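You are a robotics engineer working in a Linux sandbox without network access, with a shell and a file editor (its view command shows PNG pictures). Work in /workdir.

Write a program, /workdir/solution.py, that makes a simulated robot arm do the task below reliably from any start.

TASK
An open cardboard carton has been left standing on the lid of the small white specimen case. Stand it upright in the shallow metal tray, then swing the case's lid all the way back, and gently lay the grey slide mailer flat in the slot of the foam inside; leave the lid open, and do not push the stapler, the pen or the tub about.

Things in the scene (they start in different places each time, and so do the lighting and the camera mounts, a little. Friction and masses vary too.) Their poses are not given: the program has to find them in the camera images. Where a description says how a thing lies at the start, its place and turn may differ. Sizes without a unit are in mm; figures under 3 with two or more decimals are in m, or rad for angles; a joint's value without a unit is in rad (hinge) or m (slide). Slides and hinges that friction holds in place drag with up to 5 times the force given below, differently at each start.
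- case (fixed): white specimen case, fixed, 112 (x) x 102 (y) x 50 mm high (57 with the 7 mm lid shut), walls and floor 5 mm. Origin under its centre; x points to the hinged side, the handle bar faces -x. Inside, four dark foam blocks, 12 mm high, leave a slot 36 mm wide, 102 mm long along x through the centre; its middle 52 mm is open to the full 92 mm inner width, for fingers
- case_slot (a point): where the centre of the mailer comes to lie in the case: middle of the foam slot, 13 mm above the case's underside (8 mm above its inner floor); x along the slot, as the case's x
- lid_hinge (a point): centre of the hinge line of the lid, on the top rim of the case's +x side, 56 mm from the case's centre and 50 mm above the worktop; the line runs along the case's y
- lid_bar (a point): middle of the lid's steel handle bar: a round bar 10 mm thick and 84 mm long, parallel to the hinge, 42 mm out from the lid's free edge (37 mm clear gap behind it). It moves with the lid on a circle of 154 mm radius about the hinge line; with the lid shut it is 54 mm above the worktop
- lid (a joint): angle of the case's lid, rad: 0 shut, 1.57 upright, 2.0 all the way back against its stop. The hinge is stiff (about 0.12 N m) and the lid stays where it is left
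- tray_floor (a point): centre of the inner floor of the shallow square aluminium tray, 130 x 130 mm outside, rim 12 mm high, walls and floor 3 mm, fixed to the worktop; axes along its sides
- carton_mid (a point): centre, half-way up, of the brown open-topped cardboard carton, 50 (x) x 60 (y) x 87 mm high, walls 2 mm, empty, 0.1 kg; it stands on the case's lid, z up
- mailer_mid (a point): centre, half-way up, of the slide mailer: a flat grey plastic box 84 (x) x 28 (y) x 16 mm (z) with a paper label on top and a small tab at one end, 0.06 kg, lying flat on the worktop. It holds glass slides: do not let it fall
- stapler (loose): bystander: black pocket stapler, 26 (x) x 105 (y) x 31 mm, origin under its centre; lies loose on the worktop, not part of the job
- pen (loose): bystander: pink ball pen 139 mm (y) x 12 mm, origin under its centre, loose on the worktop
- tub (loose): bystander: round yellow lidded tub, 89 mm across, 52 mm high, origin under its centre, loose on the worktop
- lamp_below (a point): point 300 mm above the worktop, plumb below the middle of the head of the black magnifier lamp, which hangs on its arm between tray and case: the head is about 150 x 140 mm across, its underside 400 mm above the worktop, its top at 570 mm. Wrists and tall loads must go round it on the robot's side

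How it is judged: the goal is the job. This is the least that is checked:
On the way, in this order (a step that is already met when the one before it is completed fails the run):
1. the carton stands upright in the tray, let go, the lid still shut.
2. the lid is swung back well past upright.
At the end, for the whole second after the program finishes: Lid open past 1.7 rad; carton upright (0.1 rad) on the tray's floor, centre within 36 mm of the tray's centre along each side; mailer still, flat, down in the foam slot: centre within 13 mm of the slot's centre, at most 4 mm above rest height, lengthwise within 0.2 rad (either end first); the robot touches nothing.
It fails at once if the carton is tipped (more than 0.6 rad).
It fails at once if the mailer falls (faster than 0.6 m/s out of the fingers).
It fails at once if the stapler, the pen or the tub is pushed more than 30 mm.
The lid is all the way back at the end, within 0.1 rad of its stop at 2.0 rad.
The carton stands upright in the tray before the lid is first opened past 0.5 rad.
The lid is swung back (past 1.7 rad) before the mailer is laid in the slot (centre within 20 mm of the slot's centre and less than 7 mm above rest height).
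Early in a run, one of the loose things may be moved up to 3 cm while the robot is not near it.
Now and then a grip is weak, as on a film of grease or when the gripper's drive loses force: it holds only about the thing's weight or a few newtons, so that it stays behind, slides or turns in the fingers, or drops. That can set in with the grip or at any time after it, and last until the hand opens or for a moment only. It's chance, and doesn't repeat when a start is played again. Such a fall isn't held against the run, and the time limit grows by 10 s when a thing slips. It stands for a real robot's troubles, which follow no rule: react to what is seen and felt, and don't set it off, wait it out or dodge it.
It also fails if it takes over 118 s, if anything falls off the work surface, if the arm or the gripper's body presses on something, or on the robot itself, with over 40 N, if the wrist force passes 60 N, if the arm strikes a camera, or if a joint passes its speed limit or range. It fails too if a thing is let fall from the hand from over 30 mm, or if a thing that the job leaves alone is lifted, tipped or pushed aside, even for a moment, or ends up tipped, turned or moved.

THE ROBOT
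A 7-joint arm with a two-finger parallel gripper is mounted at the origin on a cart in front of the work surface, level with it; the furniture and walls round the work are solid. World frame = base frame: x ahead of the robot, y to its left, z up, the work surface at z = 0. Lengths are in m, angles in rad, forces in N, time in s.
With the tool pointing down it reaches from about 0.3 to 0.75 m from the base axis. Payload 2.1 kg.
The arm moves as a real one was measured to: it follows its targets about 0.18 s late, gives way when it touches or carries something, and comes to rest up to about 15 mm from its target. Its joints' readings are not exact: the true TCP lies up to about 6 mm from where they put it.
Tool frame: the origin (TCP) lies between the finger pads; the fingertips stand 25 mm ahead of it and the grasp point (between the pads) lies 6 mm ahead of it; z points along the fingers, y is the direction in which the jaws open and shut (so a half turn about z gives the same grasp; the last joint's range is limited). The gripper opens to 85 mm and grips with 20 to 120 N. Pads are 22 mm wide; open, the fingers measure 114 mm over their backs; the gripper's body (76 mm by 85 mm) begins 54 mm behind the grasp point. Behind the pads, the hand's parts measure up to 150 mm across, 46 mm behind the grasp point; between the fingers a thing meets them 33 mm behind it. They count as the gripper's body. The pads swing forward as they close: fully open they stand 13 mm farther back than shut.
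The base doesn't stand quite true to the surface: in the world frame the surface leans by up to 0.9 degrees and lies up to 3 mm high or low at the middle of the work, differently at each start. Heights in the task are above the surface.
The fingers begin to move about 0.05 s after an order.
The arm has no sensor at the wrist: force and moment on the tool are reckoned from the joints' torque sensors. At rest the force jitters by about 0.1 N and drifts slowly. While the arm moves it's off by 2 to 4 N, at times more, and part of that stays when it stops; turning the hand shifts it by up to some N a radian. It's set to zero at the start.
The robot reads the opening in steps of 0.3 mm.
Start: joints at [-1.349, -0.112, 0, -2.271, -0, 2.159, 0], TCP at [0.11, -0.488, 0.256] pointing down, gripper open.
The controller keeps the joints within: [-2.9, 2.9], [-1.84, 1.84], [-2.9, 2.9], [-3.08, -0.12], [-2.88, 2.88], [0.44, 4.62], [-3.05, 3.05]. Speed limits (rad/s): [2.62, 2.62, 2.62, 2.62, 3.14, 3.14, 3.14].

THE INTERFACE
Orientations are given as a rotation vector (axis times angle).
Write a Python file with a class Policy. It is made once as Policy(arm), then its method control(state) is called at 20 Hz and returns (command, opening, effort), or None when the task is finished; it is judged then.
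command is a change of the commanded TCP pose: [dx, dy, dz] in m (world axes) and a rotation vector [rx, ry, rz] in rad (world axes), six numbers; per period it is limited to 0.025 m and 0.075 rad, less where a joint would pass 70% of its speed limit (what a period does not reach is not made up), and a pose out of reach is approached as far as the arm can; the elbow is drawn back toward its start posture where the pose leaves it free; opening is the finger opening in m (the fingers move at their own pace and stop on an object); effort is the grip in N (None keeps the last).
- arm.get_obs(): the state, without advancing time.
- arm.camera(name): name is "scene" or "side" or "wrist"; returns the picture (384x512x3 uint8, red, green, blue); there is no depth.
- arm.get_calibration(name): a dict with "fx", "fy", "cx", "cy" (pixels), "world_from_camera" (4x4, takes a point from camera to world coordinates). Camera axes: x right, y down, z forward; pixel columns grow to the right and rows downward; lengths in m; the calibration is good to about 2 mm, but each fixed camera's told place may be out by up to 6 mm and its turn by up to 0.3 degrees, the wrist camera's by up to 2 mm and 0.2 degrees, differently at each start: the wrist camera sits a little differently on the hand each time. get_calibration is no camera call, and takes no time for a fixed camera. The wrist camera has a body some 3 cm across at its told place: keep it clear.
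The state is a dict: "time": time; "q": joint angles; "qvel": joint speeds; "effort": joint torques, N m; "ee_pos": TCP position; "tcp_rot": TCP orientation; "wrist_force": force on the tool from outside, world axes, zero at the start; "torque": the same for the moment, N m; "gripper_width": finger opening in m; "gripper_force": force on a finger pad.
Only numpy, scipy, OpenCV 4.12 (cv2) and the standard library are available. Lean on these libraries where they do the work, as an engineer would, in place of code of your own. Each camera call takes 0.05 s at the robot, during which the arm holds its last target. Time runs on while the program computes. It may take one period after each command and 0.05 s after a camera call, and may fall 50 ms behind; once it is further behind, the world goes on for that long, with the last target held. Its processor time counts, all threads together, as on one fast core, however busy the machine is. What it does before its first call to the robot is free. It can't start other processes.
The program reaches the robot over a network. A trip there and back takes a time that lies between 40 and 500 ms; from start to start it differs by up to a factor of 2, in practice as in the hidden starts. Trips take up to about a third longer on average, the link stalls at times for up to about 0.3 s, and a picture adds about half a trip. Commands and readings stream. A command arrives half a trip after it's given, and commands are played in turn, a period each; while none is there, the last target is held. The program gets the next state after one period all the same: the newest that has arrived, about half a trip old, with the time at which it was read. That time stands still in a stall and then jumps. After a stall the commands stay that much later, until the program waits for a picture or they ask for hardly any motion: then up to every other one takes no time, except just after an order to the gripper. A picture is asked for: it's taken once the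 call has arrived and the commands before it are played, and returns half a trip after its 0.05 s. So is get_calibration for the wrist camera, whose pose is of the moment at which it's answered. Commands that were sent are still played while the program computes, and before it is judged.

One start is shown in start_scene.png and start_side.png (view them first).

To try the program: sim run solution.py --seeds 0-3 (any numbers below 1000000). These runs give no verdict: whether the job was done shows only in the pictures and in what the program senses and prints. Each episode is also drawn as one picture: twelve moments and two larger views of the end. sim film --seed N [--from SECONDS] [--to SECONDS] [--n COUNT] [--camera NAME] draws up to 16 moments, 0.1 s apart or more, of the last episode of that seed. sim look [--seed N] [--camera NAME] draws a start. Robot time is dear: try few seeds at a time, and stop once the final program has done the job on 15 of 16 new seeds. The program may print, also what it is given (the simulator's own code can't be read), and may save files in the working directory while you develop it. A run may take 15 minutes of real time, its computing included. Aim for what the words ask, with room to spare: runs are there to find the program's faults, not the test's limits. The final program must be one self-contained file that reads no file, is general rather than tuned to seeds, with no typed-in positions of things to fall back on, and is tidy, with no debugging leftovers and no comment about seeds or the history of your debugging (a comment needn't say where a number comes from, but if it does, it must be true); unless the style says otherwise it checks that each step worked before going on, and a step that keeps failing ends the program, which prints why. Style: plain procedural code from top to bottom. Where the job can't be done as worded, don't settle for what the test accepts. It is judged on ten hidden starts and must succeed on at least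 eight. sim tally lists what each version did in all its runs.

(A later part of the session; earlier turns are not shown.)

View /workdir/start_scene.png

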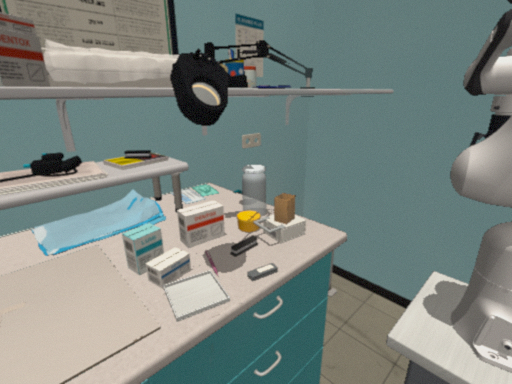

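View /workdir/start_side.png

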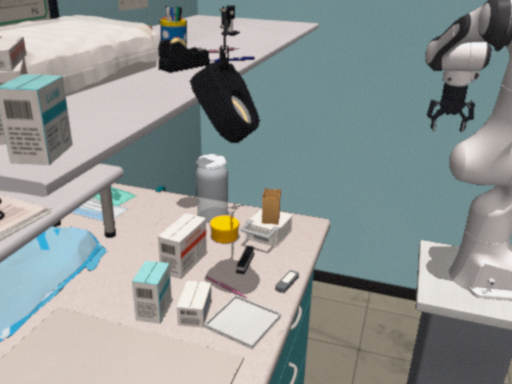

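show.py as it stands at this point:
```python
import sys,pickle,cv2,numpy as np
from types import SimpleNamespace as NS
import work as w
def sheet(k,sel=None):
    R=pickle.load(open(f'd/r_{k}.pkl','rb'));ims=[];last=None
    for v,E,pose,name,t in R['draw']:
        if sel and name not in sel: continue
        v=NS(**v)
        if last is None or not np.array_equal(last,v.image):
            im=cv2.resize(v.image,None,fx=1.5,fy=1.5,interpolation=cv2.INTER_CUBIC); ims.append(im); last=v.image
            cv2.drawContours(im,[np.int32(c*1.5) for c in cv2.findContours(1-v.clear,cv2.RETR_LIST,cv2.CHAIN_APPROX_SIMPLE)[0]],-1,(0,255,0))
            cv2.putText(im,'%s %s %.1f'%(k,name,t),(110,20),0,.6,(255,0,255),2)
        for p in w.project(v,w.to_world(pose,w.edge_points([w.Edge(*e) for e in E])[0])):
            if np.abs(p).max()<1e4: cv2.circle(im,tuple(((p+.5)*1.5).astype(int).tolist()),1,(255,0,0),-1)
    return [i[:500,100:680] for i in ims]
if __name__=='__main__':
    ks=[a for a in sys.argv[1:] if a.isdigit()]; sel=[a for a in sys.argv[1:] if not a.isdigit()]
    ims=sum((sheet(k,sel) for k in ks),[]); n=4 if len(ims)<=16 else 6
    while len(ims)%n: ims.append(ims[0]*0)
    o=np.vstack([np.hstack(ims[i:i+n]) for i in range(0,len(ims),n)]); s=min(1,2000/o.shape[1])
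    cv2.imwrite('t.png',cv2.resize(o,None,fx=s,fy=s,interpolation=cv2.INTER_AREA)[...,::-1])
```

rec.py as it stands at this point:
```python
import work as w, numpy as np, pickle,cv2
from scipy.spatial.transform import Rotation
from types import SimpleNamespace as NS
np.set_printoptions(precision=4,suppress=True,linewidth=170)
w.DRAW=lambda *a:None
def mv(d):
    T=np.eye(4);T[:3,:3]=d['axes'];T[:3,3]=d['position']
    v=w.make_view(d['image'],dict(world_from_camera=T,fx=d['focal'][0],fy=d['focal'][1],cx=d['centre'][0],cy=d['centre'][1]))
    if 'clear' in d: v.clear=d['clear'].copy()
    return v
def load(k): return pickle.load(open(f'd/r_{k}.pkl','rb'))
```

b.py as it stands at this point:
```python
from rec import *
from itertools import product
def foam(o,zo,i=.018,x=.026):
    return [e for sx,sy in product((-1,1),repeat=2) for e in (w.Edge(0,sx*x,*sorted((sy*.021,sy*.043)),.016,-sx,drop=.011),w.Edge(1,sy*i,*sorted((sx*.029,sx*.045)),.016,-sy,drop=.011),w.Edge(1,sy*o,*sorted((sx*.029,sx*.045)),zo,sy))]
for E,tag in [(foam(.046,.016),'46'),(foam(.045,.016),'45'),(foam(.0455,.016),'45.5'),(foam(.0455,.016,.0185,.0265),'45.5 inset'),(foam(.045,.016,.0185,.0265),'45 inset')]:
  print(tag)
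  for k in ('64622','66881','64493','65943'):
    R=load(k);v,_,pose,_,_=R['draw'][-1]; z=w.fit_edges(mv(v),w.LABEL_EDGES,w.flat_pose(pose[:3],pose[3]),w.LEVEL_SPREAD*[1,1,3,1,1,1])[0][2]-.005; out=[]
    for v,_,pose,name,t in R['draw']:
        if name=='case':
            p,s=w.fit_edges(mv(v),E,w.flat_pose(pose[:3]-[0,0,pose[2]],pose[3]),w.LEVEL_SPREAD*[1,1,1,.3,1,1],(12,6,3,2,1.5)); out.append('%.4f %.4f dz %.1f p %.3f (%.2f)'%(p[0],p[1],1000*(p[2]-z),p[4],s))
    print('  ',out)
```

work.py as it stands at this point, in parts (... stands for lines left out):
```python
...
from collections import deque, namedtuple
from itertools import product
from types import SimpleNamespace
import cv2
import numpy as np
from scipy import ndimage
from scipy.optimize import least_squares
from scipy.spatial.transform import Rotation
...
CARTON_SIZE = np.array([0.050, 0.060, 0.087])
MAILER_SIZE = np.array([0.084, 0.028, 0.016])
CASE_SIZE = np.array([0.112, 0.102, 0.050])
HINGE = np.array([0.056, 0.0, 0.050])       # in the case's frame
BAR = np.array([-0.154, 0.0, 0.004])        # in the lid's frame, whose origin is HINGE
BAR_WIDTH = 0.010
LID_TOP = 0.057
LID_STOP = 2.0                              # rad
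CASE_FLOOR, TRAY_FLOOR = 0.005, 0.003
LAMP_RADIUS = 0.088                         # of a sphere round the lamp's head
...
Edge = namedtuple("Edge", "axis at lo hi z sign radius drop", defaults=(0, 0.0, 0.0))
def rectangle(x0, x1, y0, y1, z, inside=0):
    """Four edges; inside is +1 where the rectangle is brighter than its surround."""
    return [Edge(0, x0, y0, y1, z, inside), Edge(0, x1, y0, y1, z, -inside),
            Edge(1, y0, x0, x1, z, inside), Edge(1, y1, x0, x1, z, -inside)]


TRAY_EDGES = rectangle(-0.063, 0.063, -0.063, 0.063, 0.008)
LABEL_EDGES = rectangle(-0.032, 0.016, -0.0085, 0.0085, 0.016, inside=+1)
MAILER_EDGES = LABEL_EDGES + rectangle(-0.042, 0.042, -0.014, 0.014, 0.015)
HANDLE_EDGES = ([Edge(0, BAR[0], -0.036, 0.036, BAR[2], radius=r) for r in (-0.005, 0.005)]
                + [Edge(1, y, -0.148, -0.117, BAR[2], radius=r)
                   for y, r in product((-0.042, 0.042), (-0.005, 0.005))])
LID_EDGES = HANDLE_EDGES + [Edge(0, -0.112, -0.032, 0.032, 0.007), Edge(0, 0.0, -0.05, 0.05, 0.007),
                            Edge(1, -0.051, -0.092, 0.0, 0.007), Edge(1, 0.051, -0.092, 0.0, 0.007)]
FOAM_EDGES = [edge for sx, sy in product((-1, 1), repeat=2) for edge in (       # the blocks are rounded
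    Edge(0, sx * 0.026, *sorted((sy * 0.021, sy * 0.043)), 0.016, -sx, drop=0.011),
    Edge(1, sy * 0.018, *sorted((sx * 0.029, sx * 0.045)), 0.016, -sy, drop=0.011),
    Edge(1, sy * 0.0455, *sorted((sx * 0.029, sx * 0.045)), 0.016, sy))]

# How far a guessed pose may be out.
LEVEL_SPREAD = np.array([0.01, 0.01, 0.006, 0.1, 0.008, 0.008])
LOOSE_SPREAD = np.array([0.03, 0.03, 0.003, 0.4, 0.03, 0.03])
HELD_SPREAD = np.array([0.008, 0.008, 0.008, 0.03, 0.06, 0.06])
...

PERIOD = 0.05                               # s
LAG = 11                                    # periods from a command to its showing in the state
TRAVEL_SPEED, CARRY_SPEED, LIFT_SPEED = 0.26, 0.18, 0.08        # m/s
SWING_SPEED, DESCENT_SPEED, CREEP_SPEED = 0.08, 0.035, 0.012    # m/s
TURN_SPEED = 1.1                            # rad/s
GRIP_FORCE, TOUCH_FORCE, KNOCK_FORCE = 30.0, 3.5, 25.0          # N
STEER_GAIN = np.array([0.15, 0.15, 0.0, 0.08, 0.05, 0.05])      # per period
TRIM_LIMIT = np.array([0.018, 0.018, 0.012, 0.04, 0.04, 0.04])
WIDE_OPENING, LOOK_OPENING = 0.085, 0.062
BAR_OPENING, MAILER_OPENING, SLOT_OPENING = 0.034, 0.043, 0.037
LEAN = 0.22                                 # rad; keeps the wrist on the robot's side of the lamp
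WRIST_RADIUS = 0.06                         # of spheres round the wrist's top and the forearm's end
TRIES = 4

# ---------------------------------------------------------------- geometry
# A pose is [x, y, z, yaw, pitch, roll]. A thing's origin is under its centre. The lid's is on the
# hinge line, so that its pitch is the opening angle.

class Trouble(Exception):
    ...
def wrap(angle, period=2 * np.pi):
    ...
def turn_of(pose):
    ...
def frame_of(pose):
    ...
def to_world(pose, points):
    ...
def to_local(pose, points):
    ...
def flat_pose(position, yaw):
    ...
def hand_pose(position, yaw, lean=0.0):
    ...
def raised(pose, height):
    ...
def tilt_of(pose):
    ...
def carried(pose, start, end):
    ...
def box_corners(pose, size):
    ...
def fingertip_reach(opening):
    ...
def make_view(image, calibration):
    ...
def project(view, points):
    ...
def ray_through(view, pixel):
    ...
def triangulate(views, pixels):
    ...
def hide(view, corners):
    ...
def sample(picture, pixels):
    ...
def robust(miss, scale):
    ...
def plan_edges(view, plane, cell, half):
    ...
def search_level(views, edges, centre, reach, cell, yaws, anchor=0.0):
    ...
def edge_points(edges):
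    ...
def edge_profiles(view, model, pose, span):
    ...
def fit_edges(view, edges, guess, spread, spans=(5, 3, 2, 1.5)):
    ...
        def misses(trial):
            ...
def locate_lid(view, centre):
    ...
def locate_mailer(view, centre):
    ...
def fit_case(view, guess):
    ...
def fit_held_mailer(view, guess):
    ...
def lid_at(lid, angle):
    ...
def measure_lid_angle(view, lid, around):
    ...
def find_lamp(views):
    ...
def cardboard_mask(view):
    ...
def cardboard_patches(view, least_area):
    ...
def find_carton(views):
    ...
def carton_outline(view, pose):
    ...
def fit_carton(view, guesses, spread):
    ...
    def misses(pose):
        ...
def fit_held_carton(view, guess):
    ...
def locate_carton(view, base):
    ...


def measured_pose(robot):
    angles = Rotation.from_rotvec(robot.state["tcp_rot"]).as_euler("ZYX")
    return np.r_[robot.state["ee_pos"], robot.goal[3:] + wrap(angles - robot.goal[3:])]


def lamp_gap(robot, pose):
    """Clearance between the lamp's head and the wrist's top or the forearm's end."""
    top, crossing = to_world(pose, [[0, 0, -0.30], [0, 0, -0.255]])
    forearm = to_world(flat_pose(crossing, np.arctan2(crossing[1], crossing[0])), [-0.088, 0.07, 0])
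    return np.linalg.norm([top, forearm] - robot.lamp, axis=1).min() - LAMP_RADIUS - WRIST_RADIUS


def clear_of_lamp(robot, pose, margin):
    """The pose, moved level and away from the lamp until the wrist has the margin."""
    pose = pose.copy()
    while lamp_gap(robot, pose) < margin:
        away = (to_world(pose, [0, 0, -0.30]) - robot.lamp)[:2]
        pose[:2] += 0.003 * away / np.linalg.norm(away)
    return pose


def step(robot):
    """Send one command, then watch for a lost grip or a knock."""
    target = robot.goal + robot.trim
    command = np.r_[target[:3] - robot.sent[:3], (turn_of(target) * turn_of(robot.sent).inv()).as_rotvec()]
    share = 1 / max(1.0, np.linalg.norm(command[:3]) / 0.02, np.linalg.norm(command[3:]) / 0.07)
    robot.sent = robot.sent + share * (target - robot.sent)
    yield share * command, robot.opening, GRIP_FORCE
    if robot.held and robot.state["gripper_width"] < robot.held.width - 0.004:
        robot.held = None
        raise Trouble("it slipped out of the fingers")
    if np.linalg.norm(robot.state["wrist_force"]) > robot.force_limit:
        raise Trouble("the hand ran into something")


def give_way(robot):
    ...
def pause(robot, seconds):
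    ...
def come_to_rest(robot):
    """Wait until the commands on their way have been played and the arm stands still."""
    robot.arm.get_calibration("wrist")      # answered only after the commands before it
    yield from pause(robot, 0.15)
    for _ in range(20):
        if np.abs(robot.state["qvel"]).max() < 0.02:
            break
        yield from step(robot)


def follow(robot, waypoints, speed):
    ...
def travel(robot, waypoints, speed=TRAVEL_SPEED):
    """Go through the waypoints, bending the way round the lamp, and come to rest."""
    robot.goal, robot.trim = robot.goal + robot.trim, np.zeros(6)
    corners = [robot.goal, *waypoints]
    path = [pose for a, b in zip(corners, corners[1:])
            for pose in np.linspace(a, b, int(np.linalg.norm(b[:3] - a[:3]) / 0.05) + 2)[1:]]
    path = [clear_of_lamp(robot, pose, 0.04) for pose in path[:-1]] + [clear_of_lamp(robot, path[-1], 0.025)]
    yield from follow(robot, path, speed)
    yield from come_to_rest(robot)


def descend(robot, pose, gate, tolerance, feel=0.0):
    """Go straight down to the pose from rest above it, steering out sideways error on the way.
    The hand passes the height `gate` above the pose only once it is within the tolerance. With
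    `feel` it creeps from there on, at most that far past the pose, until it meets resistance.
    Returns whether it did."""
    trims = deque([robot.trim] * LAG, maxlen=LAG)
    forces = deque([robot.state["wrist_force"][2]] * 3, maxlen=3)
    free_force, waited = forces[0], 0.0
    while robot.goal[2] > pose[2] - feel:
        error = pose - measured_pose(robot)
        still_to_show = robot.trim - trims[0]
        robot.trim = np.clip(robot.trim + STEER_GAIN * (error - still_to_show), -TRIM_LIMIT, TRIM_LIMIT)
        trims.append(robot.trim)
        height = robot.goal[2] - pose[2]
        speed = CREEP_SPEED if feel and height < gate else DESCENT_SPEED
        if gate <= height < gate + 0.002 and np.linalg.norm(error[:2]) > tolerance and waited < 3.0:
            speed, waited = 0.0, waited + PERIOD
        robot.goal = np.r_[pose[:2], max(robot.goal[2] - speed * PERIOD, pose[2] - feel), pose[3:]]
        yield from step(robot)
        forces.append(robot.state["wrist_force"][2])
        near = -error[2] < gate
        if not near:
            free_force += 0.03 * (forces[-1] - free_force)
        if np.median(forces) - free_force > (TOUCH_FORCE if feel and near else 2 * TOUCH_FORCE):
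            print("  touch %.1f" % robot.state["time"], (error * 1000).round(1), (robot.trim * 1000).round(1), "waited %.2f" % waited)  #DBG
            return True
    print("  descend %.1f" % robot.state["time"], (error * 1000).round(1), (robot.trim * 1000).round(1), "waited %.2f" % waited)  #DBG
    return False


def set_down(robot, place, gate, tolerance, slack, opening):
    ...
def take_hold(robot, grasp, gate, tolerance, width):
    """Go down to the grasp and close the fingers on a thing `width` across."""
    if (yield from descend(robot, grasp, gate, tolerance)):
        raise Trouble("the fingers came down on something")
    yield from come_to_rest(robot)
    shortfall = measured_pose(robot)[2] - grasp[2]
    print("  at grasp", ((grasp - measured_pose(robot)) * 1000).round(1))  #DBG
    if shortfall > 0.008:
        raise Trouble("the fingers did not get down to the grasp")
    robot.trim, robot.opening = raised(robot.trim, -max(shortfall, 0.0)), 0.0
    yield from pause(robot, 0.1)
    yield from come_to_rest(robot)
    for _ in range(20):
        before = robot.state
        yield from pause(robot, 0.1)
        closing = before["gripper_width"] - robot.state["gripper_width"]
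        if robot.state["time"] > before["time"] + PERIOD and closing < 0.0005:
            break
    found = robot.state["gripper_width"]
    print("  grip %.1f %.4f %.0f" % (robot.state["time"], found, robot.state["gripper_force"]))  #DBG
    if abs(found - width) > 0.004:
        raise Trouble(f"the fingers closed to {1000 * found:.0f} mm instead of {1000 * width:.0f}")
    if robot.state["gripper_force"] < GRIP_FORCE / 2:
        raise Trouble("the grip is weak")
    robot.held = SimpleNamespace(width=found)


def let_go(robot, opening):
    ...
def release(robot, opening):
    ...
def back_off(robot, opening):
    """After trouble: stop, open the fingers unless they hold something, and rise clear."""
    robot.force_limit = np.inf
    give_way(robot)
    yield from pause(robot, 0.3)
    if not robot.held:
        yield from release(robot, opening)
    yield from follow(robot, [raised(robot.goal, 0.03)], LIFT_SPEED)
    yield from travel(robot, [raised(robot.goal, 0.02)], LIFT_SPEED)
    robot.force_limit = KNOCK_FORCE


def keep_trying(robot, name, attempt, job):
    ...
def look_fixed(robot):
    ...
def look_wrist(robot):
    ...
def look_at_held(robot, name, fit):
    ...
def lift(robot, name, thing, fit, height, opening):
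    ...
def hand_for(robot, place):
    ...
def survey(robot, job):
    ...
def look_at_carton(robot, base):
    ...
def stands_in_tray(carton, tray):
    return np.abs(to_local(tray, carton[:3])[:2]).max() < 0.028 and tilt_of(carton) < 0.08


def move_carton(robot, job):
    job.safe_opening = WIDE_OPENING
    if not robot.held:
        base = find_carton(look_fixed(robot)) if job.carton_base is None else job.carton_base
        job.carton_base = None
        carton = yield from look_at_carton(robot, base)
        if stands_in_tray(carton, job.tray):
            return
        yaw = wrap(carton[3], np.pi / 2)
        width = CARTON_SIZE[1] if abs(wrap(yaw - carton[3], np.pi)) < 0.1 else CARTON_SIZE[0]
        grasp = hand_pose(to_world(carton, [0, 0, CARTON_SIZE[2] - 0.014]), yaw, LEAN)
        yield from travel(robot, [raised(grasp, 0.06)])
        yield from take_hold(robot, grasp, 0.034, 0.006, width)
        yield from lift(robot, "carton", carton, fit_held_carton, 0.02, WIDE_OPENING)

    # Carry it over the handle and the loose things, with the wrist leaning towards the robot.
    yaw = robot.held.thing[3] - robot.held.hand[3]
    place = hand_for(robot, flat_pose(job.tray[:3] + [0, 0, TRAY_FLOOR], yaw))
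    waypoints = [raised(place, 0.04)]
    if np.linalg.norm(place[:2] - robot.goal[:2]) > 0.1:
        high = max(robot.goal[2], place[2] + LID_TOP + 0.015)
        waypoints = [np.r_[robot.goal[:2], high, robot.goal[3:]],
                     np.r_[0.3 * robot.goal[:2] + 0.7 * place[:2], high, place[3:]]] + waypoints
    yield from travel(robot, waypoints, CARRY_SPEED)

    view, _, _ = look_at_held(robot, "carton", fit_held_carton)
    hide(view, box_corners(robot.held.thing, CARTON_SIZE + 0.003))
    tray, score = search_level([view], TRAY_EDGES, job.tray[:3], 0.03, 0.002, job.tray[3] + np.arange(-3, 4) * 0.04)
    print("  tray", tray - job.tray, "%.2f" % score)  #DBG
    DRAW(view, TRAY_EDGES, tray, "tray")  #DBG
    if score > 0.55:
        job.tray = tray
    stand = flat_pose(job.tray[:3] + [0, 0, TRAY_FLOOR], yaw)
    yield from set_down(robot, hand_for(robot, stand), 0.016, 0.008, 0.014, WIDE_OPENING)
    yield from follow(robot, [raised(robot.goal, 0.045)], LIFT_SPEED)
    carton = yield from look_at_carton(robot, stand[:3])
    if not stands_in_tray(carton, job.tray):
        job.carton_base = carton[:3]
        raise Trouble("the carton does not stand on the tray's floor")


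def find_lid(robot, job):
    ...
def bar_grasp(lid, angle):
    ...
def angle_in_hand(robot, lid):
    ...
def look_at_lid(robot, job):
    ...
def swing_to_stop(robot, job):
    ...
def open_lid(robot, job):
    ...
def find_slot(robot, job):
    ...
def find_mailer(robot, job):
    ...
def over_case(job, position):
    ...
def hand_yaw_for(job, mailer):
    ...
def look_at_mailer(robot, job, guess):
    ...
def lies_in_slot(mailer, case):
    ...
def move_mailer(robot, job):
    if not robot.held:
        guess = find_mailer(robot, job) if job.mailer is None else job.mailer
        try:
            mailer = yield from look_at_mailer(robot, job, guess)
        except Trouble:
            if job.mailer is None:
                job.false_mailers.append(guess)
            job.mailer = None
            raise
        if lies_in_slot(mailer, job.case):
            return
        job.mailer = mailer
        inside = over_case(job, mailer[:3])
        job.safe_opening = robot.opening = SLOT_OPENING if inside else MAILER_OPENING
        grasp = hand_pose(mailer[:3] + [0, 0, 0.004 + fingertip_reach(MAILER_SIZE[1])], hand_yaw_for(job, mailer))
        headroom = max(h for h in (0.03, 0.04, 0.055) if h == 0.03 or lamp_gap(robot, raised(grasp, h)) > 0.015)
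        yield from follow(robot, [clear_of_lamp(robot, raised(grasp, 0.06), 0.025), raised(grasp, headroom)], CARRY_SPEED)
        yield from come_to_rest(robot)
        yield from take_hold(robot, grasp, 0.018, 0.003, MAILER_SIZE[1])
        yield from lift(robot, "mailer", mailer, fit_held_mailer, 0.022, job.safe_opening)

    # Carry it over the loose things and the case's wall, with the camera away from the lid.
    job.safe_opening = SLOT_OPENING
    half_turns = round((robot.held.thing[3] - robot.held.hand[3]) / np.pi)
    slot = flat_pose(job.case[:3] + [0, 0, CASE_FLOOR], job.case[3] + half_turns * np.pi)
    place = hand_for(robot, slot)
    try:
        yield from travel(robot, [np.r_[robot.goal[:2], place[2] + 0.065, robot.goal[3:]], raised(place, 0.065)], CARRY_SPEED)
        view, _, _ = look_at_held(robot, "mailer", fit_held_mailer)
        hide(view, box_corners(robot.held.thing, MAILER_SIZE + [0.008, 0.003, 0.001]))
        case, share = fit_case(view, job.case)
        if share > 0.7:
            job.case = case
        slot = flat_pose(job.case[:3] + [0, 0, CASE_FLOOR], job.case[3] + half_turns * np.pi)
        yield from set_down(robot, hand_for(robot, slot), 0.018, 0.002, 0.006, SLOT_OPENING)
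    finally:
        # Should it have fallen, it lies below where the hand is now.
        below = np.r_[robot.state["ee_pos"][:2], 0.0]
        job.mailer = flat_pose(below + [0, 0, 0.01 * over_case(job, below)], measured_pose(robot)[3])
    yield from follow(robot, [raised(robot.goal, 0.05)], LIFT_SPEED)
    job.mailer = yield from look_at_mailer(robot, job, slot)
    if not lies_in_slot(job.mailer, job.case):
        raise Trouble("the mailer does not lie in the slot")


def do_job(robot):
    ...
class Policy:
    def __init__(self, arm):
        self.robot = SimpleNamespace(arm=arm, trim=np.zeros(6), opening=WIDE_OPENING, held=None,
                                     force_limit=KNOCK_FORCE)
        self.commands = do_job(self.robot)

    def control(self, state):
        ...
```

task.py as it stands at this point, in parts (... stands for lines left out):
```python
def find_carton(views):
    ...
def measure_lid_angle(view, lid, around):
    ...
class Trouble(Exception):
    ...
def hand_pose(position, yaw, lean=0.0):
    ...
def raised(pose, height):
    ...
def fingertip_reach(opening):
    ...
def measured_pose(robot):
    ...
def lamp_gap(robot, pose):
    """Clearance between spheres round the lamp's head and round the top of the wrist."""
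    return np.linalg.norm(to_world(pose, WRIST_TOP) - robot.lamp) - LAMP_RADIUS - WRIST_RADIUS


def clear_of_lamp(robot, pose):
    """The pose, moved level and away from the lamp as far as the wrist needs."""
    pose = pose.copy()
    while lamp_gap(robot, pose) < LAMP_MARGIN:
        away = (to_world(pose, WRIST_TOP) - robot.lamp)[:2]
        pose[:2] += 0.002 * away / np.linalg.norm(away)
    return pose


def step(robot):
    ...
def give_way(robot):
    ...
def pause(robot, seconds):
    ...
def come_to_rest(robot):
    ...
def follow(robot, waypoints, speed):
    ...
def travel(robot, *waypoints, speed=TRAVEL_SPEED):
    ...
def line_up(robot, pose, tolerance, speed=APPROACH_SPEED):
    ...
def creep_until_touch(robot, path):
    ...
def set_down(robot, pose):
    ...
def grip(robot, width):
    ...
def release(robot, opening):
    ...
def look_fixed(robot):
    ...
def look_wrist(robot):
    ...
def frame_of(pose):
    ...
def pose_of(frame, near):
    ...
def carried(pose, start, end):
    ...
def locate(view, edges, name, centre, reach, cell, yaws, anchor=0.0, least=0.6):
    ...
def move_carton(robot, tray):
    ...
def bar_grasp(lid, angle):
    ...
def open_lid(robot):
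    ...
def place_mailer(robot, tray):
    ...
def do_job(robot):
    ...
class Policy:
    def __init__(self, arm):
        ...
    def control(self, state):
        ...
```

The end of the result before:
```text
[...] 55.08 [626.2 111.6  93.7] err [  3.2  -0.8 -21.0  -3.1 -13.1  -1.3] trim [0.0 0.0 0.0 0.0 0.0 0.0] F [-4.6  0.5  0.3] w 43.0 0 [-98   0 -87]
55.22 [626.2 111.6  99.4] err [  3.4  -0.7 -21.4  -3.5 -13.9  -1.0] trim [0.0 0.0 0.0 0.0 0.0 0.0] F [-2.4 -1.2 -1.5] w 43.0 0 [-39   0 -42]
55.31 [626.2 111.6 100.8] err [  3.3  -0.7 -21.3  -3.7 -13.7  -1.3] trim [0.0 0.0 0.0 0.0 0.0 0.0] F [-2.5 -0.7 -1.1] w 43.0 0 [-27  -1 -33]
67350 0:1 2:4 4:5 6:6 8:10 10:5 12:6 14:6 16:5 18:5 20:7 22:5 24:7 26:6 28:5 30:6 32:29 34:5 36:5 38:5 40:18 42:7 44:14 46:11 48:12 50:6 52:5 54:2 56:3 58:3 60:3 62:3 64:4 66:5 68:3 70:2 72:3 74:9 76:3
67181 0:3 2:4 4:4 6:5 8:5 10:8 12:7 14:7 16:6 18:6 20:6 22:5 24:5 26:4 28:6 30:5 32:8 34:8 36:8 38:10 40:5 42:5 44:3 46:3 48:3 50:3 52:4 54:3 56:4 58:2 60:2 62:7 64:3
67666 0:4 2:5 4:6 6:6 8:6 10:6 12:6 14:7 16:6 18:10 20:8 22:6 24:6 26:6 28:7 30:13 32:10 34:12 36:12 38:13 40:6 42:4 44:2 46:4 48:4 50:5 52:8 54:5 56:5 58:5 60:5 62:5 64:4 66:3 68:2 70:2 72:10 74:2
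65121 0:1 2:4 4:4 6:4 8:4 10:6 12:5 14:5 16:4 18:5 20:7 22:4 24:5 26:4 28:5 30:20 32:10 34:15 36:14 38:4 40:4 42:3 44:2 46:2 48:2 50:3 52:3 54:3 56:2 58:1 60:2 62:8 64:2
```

```bash
cd /workdir; python3 show.py 65121 67350 tray carton; cat > b.py <<'E'
from rec import *
def lid(i,z): return w.HANDLE_EDGES+[w.Edge(0,-.112+i,-.032,.032,z),w.Edge(0,-i,-.05,.05,z),w.Edge(1,-.051+i,-.092,0,z),w.Edge(1,.051-i,-.092,0,z)]
for E,tag in [(lid(0,.007),0),(lid(0.0005,.0065),1),(lid(0.001,.006),2),(w.HANDLE_EDGES,3)]:
  print(tag)
  for k in ('67350','67181','67666','65121'):
    D=load(k)['draw'];c=[d for d in D if d[3]=='case'][-1][2];v,_,p,_,_=[d for d in D if d[3]=='lid'][0]
    q,s=w.fit_edges(mv(v),E,w.flat_pose(p[:3],p[3]),w.LEVEL_SPREAD); print('  ',w.to_local(w.flat_pose(c[:3],c[3]),w.to_world(q,w.BAR))-w.HINGE-w.BAR,q[:3]-w.to_world(c,w.HINGE),q[4:],s)
for k in ('64622','66881','64493','65943','67350','67181','67666','65121'):
    R=load(k);v,_,p,_,_=[d for d in R['draw'] if d[3]=='carton'][1];v=mv(v);w.hide(v,w.box_corners(p,w.CARTON_SIZE+.003))
    t0=w.search_level([mv(x) for x in R['fixed'][0]],w.TRAY_EDGES,np.array([.6,.27,0]),.35,.004,np.arange(0,np.pi/2,.09))[0]
    t,s=w.search_level([v],w.TRAY_EDGES,t0[:3],.03,.002,t0[3]+np.arange(-3,4)*.04);print(k,t-t0,s,w.to_local(t,p[:3]))
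E
python3 b.py
```

View /workdir/t.png

```text
0
   [ 0.0007 -0.0008 -0.0023] [-0.0005 -0.0008 -0.0044] [0.0128 0.0011] 0.9087837837837838
   [ 0.0018 -0.0026 -0.0014] [-0.0028 -0.0017 -0.0042] [0.0173 0.0052] 0.888135593220339
   [-0.0002 -0.0013 -0.0014] [-0.001  -0.     -0.0028] [ 0.0075 -0.0006] 0.9391891891891891
   [ 0.0019 -0.0017 -0.0005] [-0.0011 -0.0023 -0.0029] [0.0148 0.0072] 0.8682432432432432
1
   [ 0.0008 -0.0011 -0.002 ] [-0.0014 -0.001  -0.002 ] [-0.0018  0.0025] 0.9459459459459459
   [ 0.0021 -0.0031 -0.0006] [-0.0033 -0.0021 -0.0031] [0.015  0.0093] 0.9220338983050848
   [ 0.0001 -0.0015 -0.0009] [-0.0017 -0.0004 -0.0015] [0.0021 0.0017] 0.956081081081081
   [ 0.0018 -0.0016 -0.0006] [-0.0019 -0.0024 -0.0006] [-0.0012  0.0153] 0.9324324324324325
2
   [ 0.0011 -0.0014 -0.0015] [-0.0021 -0.0012 -0.    ] [-0.0112  0.0059] 0.8986486486486487
   [ 0.0022 -0.0034 -0.0003] [-0.0042 -0.0022 -0.001 ] [0.0034 0.0112] 0.9183673469387755
   [ 0.0001 -0.0018 -0.0006] [-0.0024 -0.0005  0.0004] [-0.0074  0.0049] 0.9054054054054054
   [ 0.0019 -0.0018 -0.0003] [-0.0028 -0.0027  0.002 ] [-0.0162  0.018 ] 0.9290540540540541
3
   [ 0.0012 -0.0013 -0.0012] [-0.001  -0.0014 -0.0015] [ 0.0002 -0.0034] 0.9523809523809523
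   [ 0.0025 -0.0037  0.0003] [-0.0028 -0.0025 -0.0001] [ 0.0016 -0.0005] 0.9682539682539683
   [ 0.0001 -0.0017 -0.0008] [-0.0013 -0.0004 -0.0011] [ 0.0009 -0.0037] 1.0
   [ 0.003  -0.0025  0.0016] [-0.0016 -0.0035  0.0012] [0.0012 0.0004] 0.9047619047619048
64622 [0.0043 0.0036 0.     0.04   0.     0.    ] 0.7362768650054932 [-0.0009  0.0034  0.0074]
66881 [ 0.0066 -0.0029  0.      0.      0.      0.    ] 0.783767580986023 [ 0.0018 -0.0006  0.0043]
64493 [ 0.0069 -0.0094  0.      0.      0.      0.    ] 0.8448779582977295 [-0.0011  0.003   0.0044]
65943 [ 0.002   0.0001 -0.     -0.04    0.      0.    ] 0.6917659044265747 [0.0015 0.0023 0.0013]
67350 [0.0119 0.0016 0.     0.04   0.     0.    ] 0.8251427412033081 [0.002  0.0004 0.0034]
67181 [0.0058 0.0082 0.     0.04   0.     0.    ] 0.7953946590423584 [0.0035 0.0032 0.0041]
67666 [ 0.0044 -0.0007  0.      0.04    0.      0.    ] 0.7707395553588867 [0.0025 0.0038 0.0078]
65121 [0.014 0.002 0.    0.04  0.    0.   ] 0.7856327295303345 [0.0007 0.0285 0.0061]
```

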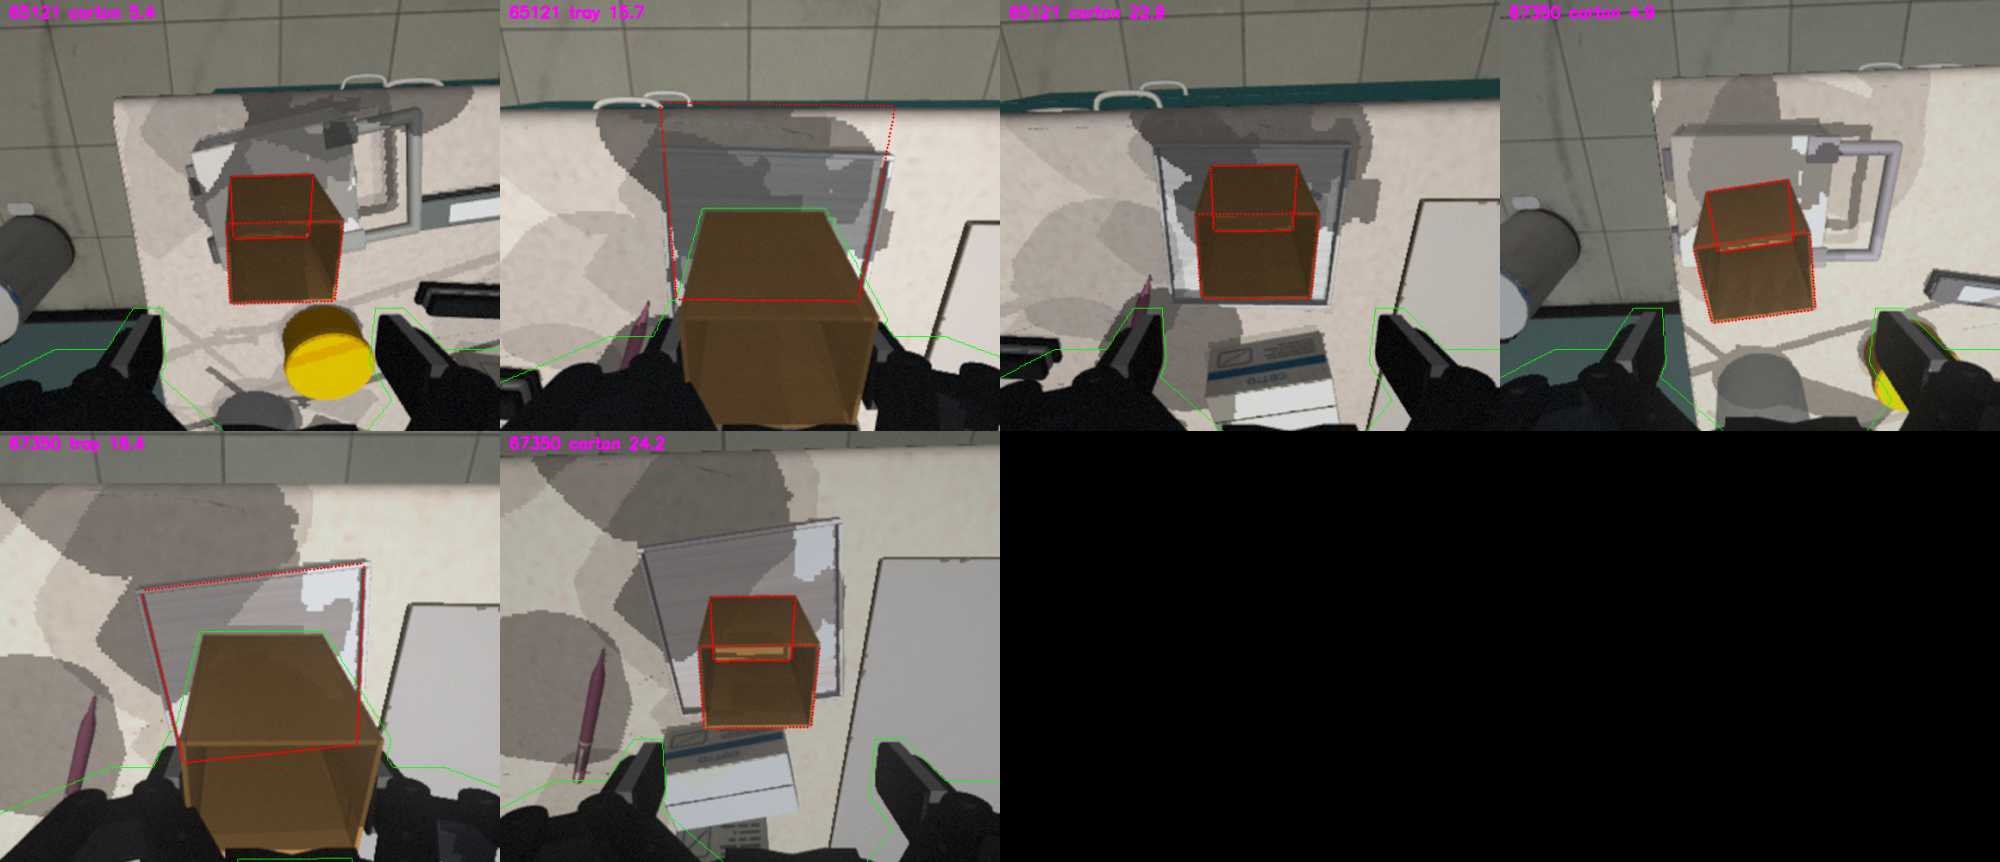

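```bash
cd /workdir; python3 - <<'E'
s=open('work.py').read()
def rep(a,b):
    global s
    assert s.count(a)==1,(s.count(a),a)
    s=s.replace(a,b)
def between(a,b,new):
    global s
    i=s.index(a); j=s.index(b,i); s=s[:i]+new+s[j:]
between("LID_EDGES = ","FOAM_EDGES =",'''LID_EDGES = HANDLE_EDGES + [Edge(0, -0.1115, -0.032, 0.032, 0.0065), Edge(0, -0.0005, -0.05, 0.05, 0.0065),
                            Edge(1, -0.0505, -0.092, 0.0, 0.0065), Edge(1, 0.0505, -0.092, 0.0, 0.0065)]
''')
between('''    view, _, _ = look_at_held(robot, "carton"''',"    stand = flat_pose(job.tray",'''    look_at_held(robot, "carton", fit_held_carton)
''')
rep('''    place = hand_for(robot, flat_pose(job.tray[:3] + [0, 0, TRAY_FLOOR], yaw))
''','''    stand = flat_pose(job.tray[:3] + [0, 0, TRAY_FLOOR], yaw)
    place = hand_for(robot, stand)
''')
rep('''    look_at_held(robot, "carton", fit_held_carton)
    stand = flat_pose(job.tray[:3] + [0, 0, TRAY_FLOOR], yaw)
''','''    look_at_held(robot, "carton", fit_held_carton)
''')
rep(".max() < 0.028 and",".max() < 0.018 and")
rep('''    if np.linalg.norm(robot.state["wrist_force"]) > robot.force_limit:
        raise''','''    robot.forces.append(robot.state["wrist_force"])
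    if robot.guarded and np.linalg.norm(felt_force(robot)) > KNOCK_FORCE:
        give_way(robot)
        raise''')
rep('''def lamp_gap(''','''def felt_force(robot):
    return np.median(robot.forces, axis=0)


def lamp_gap(''')
rep("force_limit=KNOCK_FORCE)","forces=deque(maxlen=3), guarded=True)")
rep('''    robot.force_limit = np.inf
    give_way(robot)
    yield from pause(robot, 0.3)
''','''    robot.guarded = False
    robot.goal = raised(robot.goal, max(measured_pose(robot)[2] - robot.goal[2], 0.0))
    yield from pause(robot, 0.2)
''')
rep("    robot.force_limit = KNOCK_FORCE\n","    robot.guarded = True\n")
between("    trims = deque([robot.trim] * LAG","        height = robot.goal[2] - pose[2]",'''    # Going down, the elbow sticks. It yields outwards at the upper trim and inwards at the lower.
    outward = np.r_[pose[:2], 0.0] / np.linalg.norm(pose[:2])
    short_by = (to_world(pose, WRIST) - to_world(measured_pose(robot), WRIST)) @ outward
    robot.trim = np.r_[outward * np.interp(short_by, (-0.002, 0.002), ELBOW_TRIMS), 0.0, 0.0, 0.0]
    trims = deque([robot.trim], maxlen=LAG)
    free_force, waited = felt_force(robot)[2], 0.0
    while robot.goal[2] > pose[2] - feel:
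        error = pose - measured_pose(robot)
        still_to_show = robot.trim - trims[0]
        gain = STEER_GAIN if len(trims) == LAG else STEER_GAIN * [0, 0, 0, 1, 0, 0]
        robot.trim = np.clip(robot.trim + gain * (error - still_to_show), -TRIM_LIMIT, TRIM_LIMIT)
        trims.append(robot.trim)
''')
between('''        forces.append(robot.state["wrist_force"][2])''','''            print("  touch''','''        push, near = felt_force(robot)[2] - free_force, -error[2] < gate
        if not near:
            free_force += 0.03 * push
        if push > (TOUCH_FORCE if feel and near else 2 * TOUCH_FORCE):
''')
rep("STEER_GAIN = np.array([0.15, 0.15, 0.0, 0.08, 0.05, 0.05])      # per period\n","STEER_GAIN = np.array([0.15, 0.15, 0.0, 0.1, 0.08, 0.08])       # per period\nELBOW_TRIMS = (0.0, 0.008)\n")
rep("WRIST_RADIUS = 0.06 ","WRIST, WRIST_TOP = np.array([0, 0, -0.255]), np.array([0, 0, -0.30])    # in the tool frame\nWRIST_RADIUS = 0.06 ")
rep('''    top, crossing = to_world(pose, [[0, 0, -0.30], [0, 0, -0.255]])
    forearm = to_world(flat_pose(crossing, np.arctan2(crossing[1], crossing[0])), [-0.088, 0.07, 0])
''','''    top, wrist = to_world(pose, [WRIST_TOP, WRIST])
    forearm = to_world(flat_pose(wrist, np.arctan2(wrist[1], wrist[0])), [-0.088, 0.07, 0])
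''')
rep("to_world(pose, [0, 0, -0.30]) -","to_world(pose, WRIST_TOP) -")
between("    yield from come_to_rest(robot)\n    shortfall","    for _ in range(20):\n        before",'''    yield from come_to_rest(robot)
    print("  at grasp", ((grasp - measured_pose(robot)) * 1000).round(1))  #DBG
    if measured_pose(robot)[2] > grasp[2] + 0.008:
        raise Trouble("the fingers did not get down to the grasp")
    for opening in [*np.arange(width + 0.012, width - 0.004, -0.002), 0.0]:     # softly
        robot.opening = min(opening, robot.opening)
        yield from step(robot)
    yield from come_to_rest(robot)
''')
rep("0.004 + fingertip_reach","0.003 + fingertip_reach")
rep('''    robot.goal, robot.trim = robot.goal + robot.trim, np.zeros(6)
    corners''','''    robot.goal, robot.trim = robot.goal + robot.trim, np.zeros(6)
    corners''')
open('work.py','w').write(s)
E
cat work.py devtail.py > dev.py; time sim run dev.py --seeds 8-11
```

```text
seed 8: ran (81.5 s, 1.6 s of it while the program computed)
  peaks (forces smoothed over 0.04 s; joint_speed as a share of its limit): {'wrist_N': 14.46, 'joint_speed': 0.41}
  printed:
      survey [0.6217 0.2716 0.4979] [0.498  0.0679 0.057 ] [0.5095 0.3747 0.     1.35   0.     0.    ] 0.91
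      carton [ 0.5126  0.0549  0.0587  0.3527  0.0019 -0.0035] 0.99
      descend 10.2 [ -6.   -1.  -19.5  -0.8  -5.   -0.1] [  3.4   0.7   0.   13.9 -10.    6.5] waited 0.00
      at grasp [-5.1 -1.2 -2.1 -0.9 -3.3 -3.9]
      grip 11.8 0.0599 9
    12 s, moving the carton, try 1: the grip is weak
      carton [ 0.5131  0.0545  0.0582  0.3559  0.0004 -0.0031] 0.99
      descend 20.5 [ -6.1  -0.3 -21.3   1.3  -5.1  -1.1] [  2.6   1.2   0.   13.8 -10.5   6.4] waited 0.00
      at grasp [-4.7  0.6 -2.5  0.3 -3.3 -2.5]
      grip 22.3 0.0596 33
      held [-0.0012 -0.      0.0008  0.0009  0.0029  0.008 ] 1.00 1
      held [ 0.0029 -0.0001 -0.0052 -0.0072 -0.0464  0.0009] 1.00 1
      touch 30.9 [-2.8 -2.  -1.2  0.4  2.1 -0.8] [ 2.8  4.2  0.  15.3 -0.9 10.6] waited 0.00
      carton [ 0.5144  0.3773  0.0035  0.0012 -0.003   0.0062] 1.00
      lid [ 0.5086 -0.0077  0.0517  4.6689  0.0071  0.0037] 0.90 0.87
      descend 39.8 [ -0.1  -1.8 -22.2  -2.2  -8.6  -1. ] [ 8.2  0.7  0.  -7.9 -9.4 -2.6] waited 0.00
      at grasp [ 0.2 -1.2 -1.6  0.3 -5.2 -1.1]
      grip 41.5 0.0089 30
      swing 47.6 2.168 1.999
      lid angle 2.019 0.74, expected 2.00
      case [ 0.0008 -0.0018  0.003  -0.0035 -0.0112 -0.0001] 1.00
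      mailer [0.4655 0.3652 0.     1.35   0.     0.    ] 0.65
      mailer [ 0.4598  0.3434  0.0045  2.9676  0.0006 -0.    ] 0.66 0.47
    59 s, moving the mailer, try 1: the mailer was not recognised
      mailer [0.4567 0.2046 0.     0.     0.     0.    ] 0.66
      mailer [ 0.4491  0.1989  0.0036  3.0167  0.0001 -0.0002] 0.66 0.35
    66 s, moving the mailer, try 2: the mailer was not recognised
      mailer [0.4345 0.05   0.     4.65   0.     0.    ] 0.63
      mailer [ 0.4832  0.0552 -0.0087  1.5239 -0.0004  0.    ] 0.73 0.53
    72 s, moving the mailer, try 3: the mailer was not recognised
      mailer [0.6275 0.0338 0.     1.5    0.     0.    ] 0.62
      mailer [ 0.6294  0.0407  0.0017  1.4767 -0.0001 -0.0002] 0.91 1.00
      in slot? [ 0.0002  0.1177 -0.003  -0.0472  0.    ]
      touch 79.8 [ -0.9   1.9 -40.9 -10.1  14.1   2.2] [  8.3   3.    0.  -19.6  13.8   2.8] waited 0.00
    80 s, moving the mailer, try 4: the fingers came down on something
    Stopped: moving the mailer failed 4 times.
    id 67010 min lamp gap 0.029
seed 9: ran (63.98 s, 0.93 s of it while the program computed)
  peaks (forces smoothed over 0.04 s; joint_speed as a share of its limit): {'wrist_N': 11.35, 'joint_speed': 0.44}
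  printed:
      survey [0.6347 0.2687 0.484 ] [ 0.6022 -0.0449  0.057 ] [0.5213 0.3782 0.     0.18   0.     0.    ] 0.87
      carton [ 0.6017 -0.0348  0.0567  0.1775 -0.0023 -0.0087] 0.89
      descend 9.1 [ -4.5  -0.1 -19.5   0.7  -4.2  -1.1] [  2.3   0.    0.   13.5 -10.9   6.7] waited 0.00
      at grasp [-3.6 -0.3 -2.2 -0.2 -2.4 -3.2]
      grip 10.6 0.0596 33
      held [-0.0015  0.0006  0.0011 -0.0029  0.0046  0.0002] 1.00 1
      held [ 0.0001 -0.0002 -0.0003  0.0002 -0.     -0.0037] 1.00 1
      touch 20.2 [-2.  -1.2  1.   2.2  1.9  0.8] [  3.    5.7   0.  -21.1  -6.6  14.7] waited 0.00
      carton [ 0.5256  0.3806  0.0009 -0.0047 -0.0019  0.0074] 0.99
      lid [ 0.5958 -0.0795  0.0519  4.9312 -0.0042  0.0046] 0.90 0.89
      descend 30.0 [ -0.4   0.1 -20.6   0.6  -5.7   2.6] [-1.3 -1.7  0.  18.9 -7.9 -0.1] waited 0.00
      at grasp [ 0.4  0.3 -1.7 -2.1 -3.5  2.9]
      grip 31.5 0.0089 30
      swing 37.4 2.145 1.995
      lid angle 2.005 0.63, expected 2.00
      case [ 0.0024  0.      0.0021 -0.0005 -0.0073  0.0002] 1.00
      mailer [0.6236 0.1807 0.     1.8    0.     0.    ] 0.65
      mailer [0.6364 0.1649 0.0014 1.7435 0.     0.0002] 0.92 1.00
      in slot? [-0.1744  0.0903 -0.0026 -0.0457  0.    ]
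      descend 49.4 [  0.1   0.4 -19.3  -7.3  -4.9  10. ] [  8.3   2.4   0.  -13.6  -4.2   4.7] waited 0.20
      at grasp [ 0.3 -0.  -2.1 -3.3 -2.3  7.4]
      grip 50.8 0.0271 31
      held [ 0.0015  0.0005 -0.0006  0.0057  0.0066 -0.0012] 1.00 1
      held [ 0.      0.0001  0.0001 -0.0009 -0.0013 -0.0012] 1.00 1
      case [-0.0002 -0.0001 -0.0006  0.001  -0.0036 -0.001 ] 1.00
      touch 59.3 [ 0.6 -0.2  1.1  0.2  0.2 -3.2] [ 2.6  0.7  0.  13.1 18.3 15.3] waited 0.00
      mailer [ 0.5869 -0.0246  0.009   1.7921  0.0002  0.    ] 0.86 0.97
      in slot? [-0.0001  0.0011  0.0056  0.002   0.    ]
    Done after 62 s.
    id 68465 min lamp gap 0.014
seed 10: ran (68.7 s, 0.9 s of it while the program computed)
  peaks (forces smoothed over 0.04 s; joint_speed as a share of its limit): {'wrist_N': 10.46, 'joint_speed': 0.42}
  printed:
      survey [0.6338 0.2652 0.4935] [ 0.5589 -0.1167  0.057 ] [0.5347 0.3854 0.     0.18   0.     0.    ] 0.83
      carton [ 0.5632 -0.1164  0.0572  0.1727 -0.0022 -0.0043] 1.00
      descend 9.8 [ -4.8   0.4 -19.6   0.5  -4.3  -2.2] [  5.3  -1.2   0.   13.5 -12.5   5.8] waited 0.00
      at grasp [-6.4  0.7 -2.6 -0.6 -1.4 -5.1]
      grip 11.3 0.0596 32
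      held [-0.0002 -0.0007  0.0004 -0.0013 -0.0004  0.003 ] 1.00 1
      held [ 0.     -0.     -0.     -0.001   0.0011  0.0004] 1.00 1
      touch 21.2 [-2.2 -1.4 -3.9  3.9  1.3  0.5] [  4.    6.1   0.  -14.9  -6.5  13.7] waited 0.00
      carton [ 0.5388  0.3873  0.006  -0.018   0.0054  0.0091] 1.00
      lid [ 0.5429 -0.1628  0.0506  4.5405  0.0052  0.0061] 0.91 0.99
      descend 31.6 [ -0.9   0.  -23.   -1.6  -5.8   0.7] [-0.8 -1.1  0.  -8.2 -8.4 -1.7] waited 0.00
      at grasp [-0.2  0.4 -1.9 -0.3 -2.7  3. ]
      grip 33.3 0.0089 31
      swing 39.0 2.141 1.986
      lid angle 2.016 0.61, expected 1.99
      case [-0.0014  0.0011  0.0025 -0.0002 -0.0095 -0.0006] 1.00
      mailer [0.5069 0.0794 0.     0.     0.     0.    ] 0.68
      mailer [0.5102 0.0745 0.0032 0.0296 0.0001 0.0002] 0.90 1.00
      in slot? [-0.1714 -0.0713  0.0001 -1.369   0.    ]
      descend 53.2 [ -0.9  -0.3 -21.1   1.1  -3.    0.7] [-1.6 -1.4  0.  21.3 -5.3  1.7] waited 0.00
      at grasp [ 0.4 -0.1 -2.6 -1.  -2.1  0.5]
      grip 54.8 0.0271 31
      held [-0.001  -0.0005 -0.0001  0.0043  0.0035  0.0006] 1.00 1
      held [-0.0001 -0.0002 -0.0001  0.0031  0.0014 -0.001 ] 1.00 1
      case [-0.0001  0.0007 -0.0009  0.002  -0.002  -0.0007] 0.94
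      touch 63.8 [-0.4  0.   0.3 -0.1 -1.3 -0.7] [ 7.8 -3.6  0.  -9.8 -8.7  8.7] waited 0.00
      mailer [ 0.5529 -0.1065  0.0071  4.5332 -0.0001 -0.0001] 0.89 1.00
      in slot? [ 0.0003  0.0019  0.005  -0.009   0.    ]
    Done after 67 s.
    id 66860 min lamp gap 0.025
seed 11: ran (71.86 s, 0.82 s of it while the program computed)
  peaks (forces smoothed over 0.04 s; joint_speed as a share of its limit): {'wrist_N': 14.09, 'joint_speed': 0.42}
  printed:
      survey [0.6464 0.2601 0.4909] [ 0.652  -0.0725  0.057 ] [0.5142 0.3904 0.     1.44   0.     0.    ] 0.83
      carton [ 0.6391 -0.0466  0.055   0.1043 -0.0198 -0.0125] 1.00
      descend 9.5 [  0.   -0.2 -25.4   0.3  -4.9   1.2] [ -0.8   0.3   0.   14.8 -11.2   7.5] waited 0.00
      at grasp [-0.1 -0.4 -2.1 -1.2 -1.3 -2.6]
      grip 11.3 0.0596 33
      held [-0.0006  0.0004  0.001  -0.0057  0.0036  0.0017] 1.00 1
      held [ 0.0002  0.     -0.0001 -0.0035 -0.0026  0.0026] 1.00 1
      touch 21.3 [-3.8 -2.7  3.9  2.1  7.3  1.8] [  0.4   4.    0.  -22.1  -6.9  15.4] waited 0.00
      carton [ 0.521   0.3944 -0.0014  0.0014 -0.0166  0.0009] 1.00
      lid [ 0.6416 -0.1063  0.0484  4.9395 -0.0032  0.0094] 0.91 0.95
      descend 32.7 [ -0.2  -0.4 -26.8   3.8  -6.6  -3.7] [-1.7 -3.6  0.  30.  -7.9 -8.6] waited 0.00
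      at grasp [ 0.7  1.1 -1.9 -1.6 -1.9  0.4]
      grip 34.6 0.0089 31
      swing 40.6 2.160 1.986
      lid angle 2.016 0.54, expected 1.99
      case [ 0.0006 -0.0023  0.0033 -0.0033 -0.0107 -0.0002] 0.96
      mailer [0.5354 0.1461 0.     3.     0.     0.    ] 0.70
      mailer [ 0.5311  0.1444 -0.0007  3.0354  0.0002 -0.    ] 0.93 1.00
      in slot? [-0.2154 -0.052  -0.0024  1.2408  0.    ]
      descend 55.1 [ -0.8  -0.4 -29.   -0.5  -3.9   1.5] [-1.7 -2.1  0.  27.4 -7.4  1.1] waited 0.00
      at grasp [ 0.6  0.8 -2.5 -6.6 -0.2  2.3]
      grip 57.0 0.0271 31
      held [-0.0014  0.0015 -0.0002  0.0031  0.0042 -0.0003] 1.00 1
      held [ 0.0001 -0.0004 -0.0005 -0.0008  0.005  -0.0002] 1.00 1
      case [-0.0003  0.0011 -0.0015 -0.0015 -0.0015  0.0004] 0.93
      touch 66.4 [-2.2  0.5 -0.3 -0.5  1.9 -1.7] [  4.5  -2.1   0.   -9.9 -10.6   7.1] waited 0.00
      mailer [ 0.6334 -0.0542  0.0057  1.7964  0.0003 -0.0001] 0.93 1.00
      in slot? [0.0022 0.0038 0.0055 0.0033 0.    ]
    Done after 70 s.
    id 67609 min lamp gap 0.022
seed 8 drawn, picture: /workdir/pics/film_51_8.png
seed 9 drawn, picture: /workdir/pics/film_51_9.png
seed 10 drawn, picture: /workdir/pics/film_51_10.png
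seed 11 drawn, picture: /workdir/pics/film_51_11.png
4 run

real	4m33.351s
user	0m0.098s
sys	0m0.028s
```

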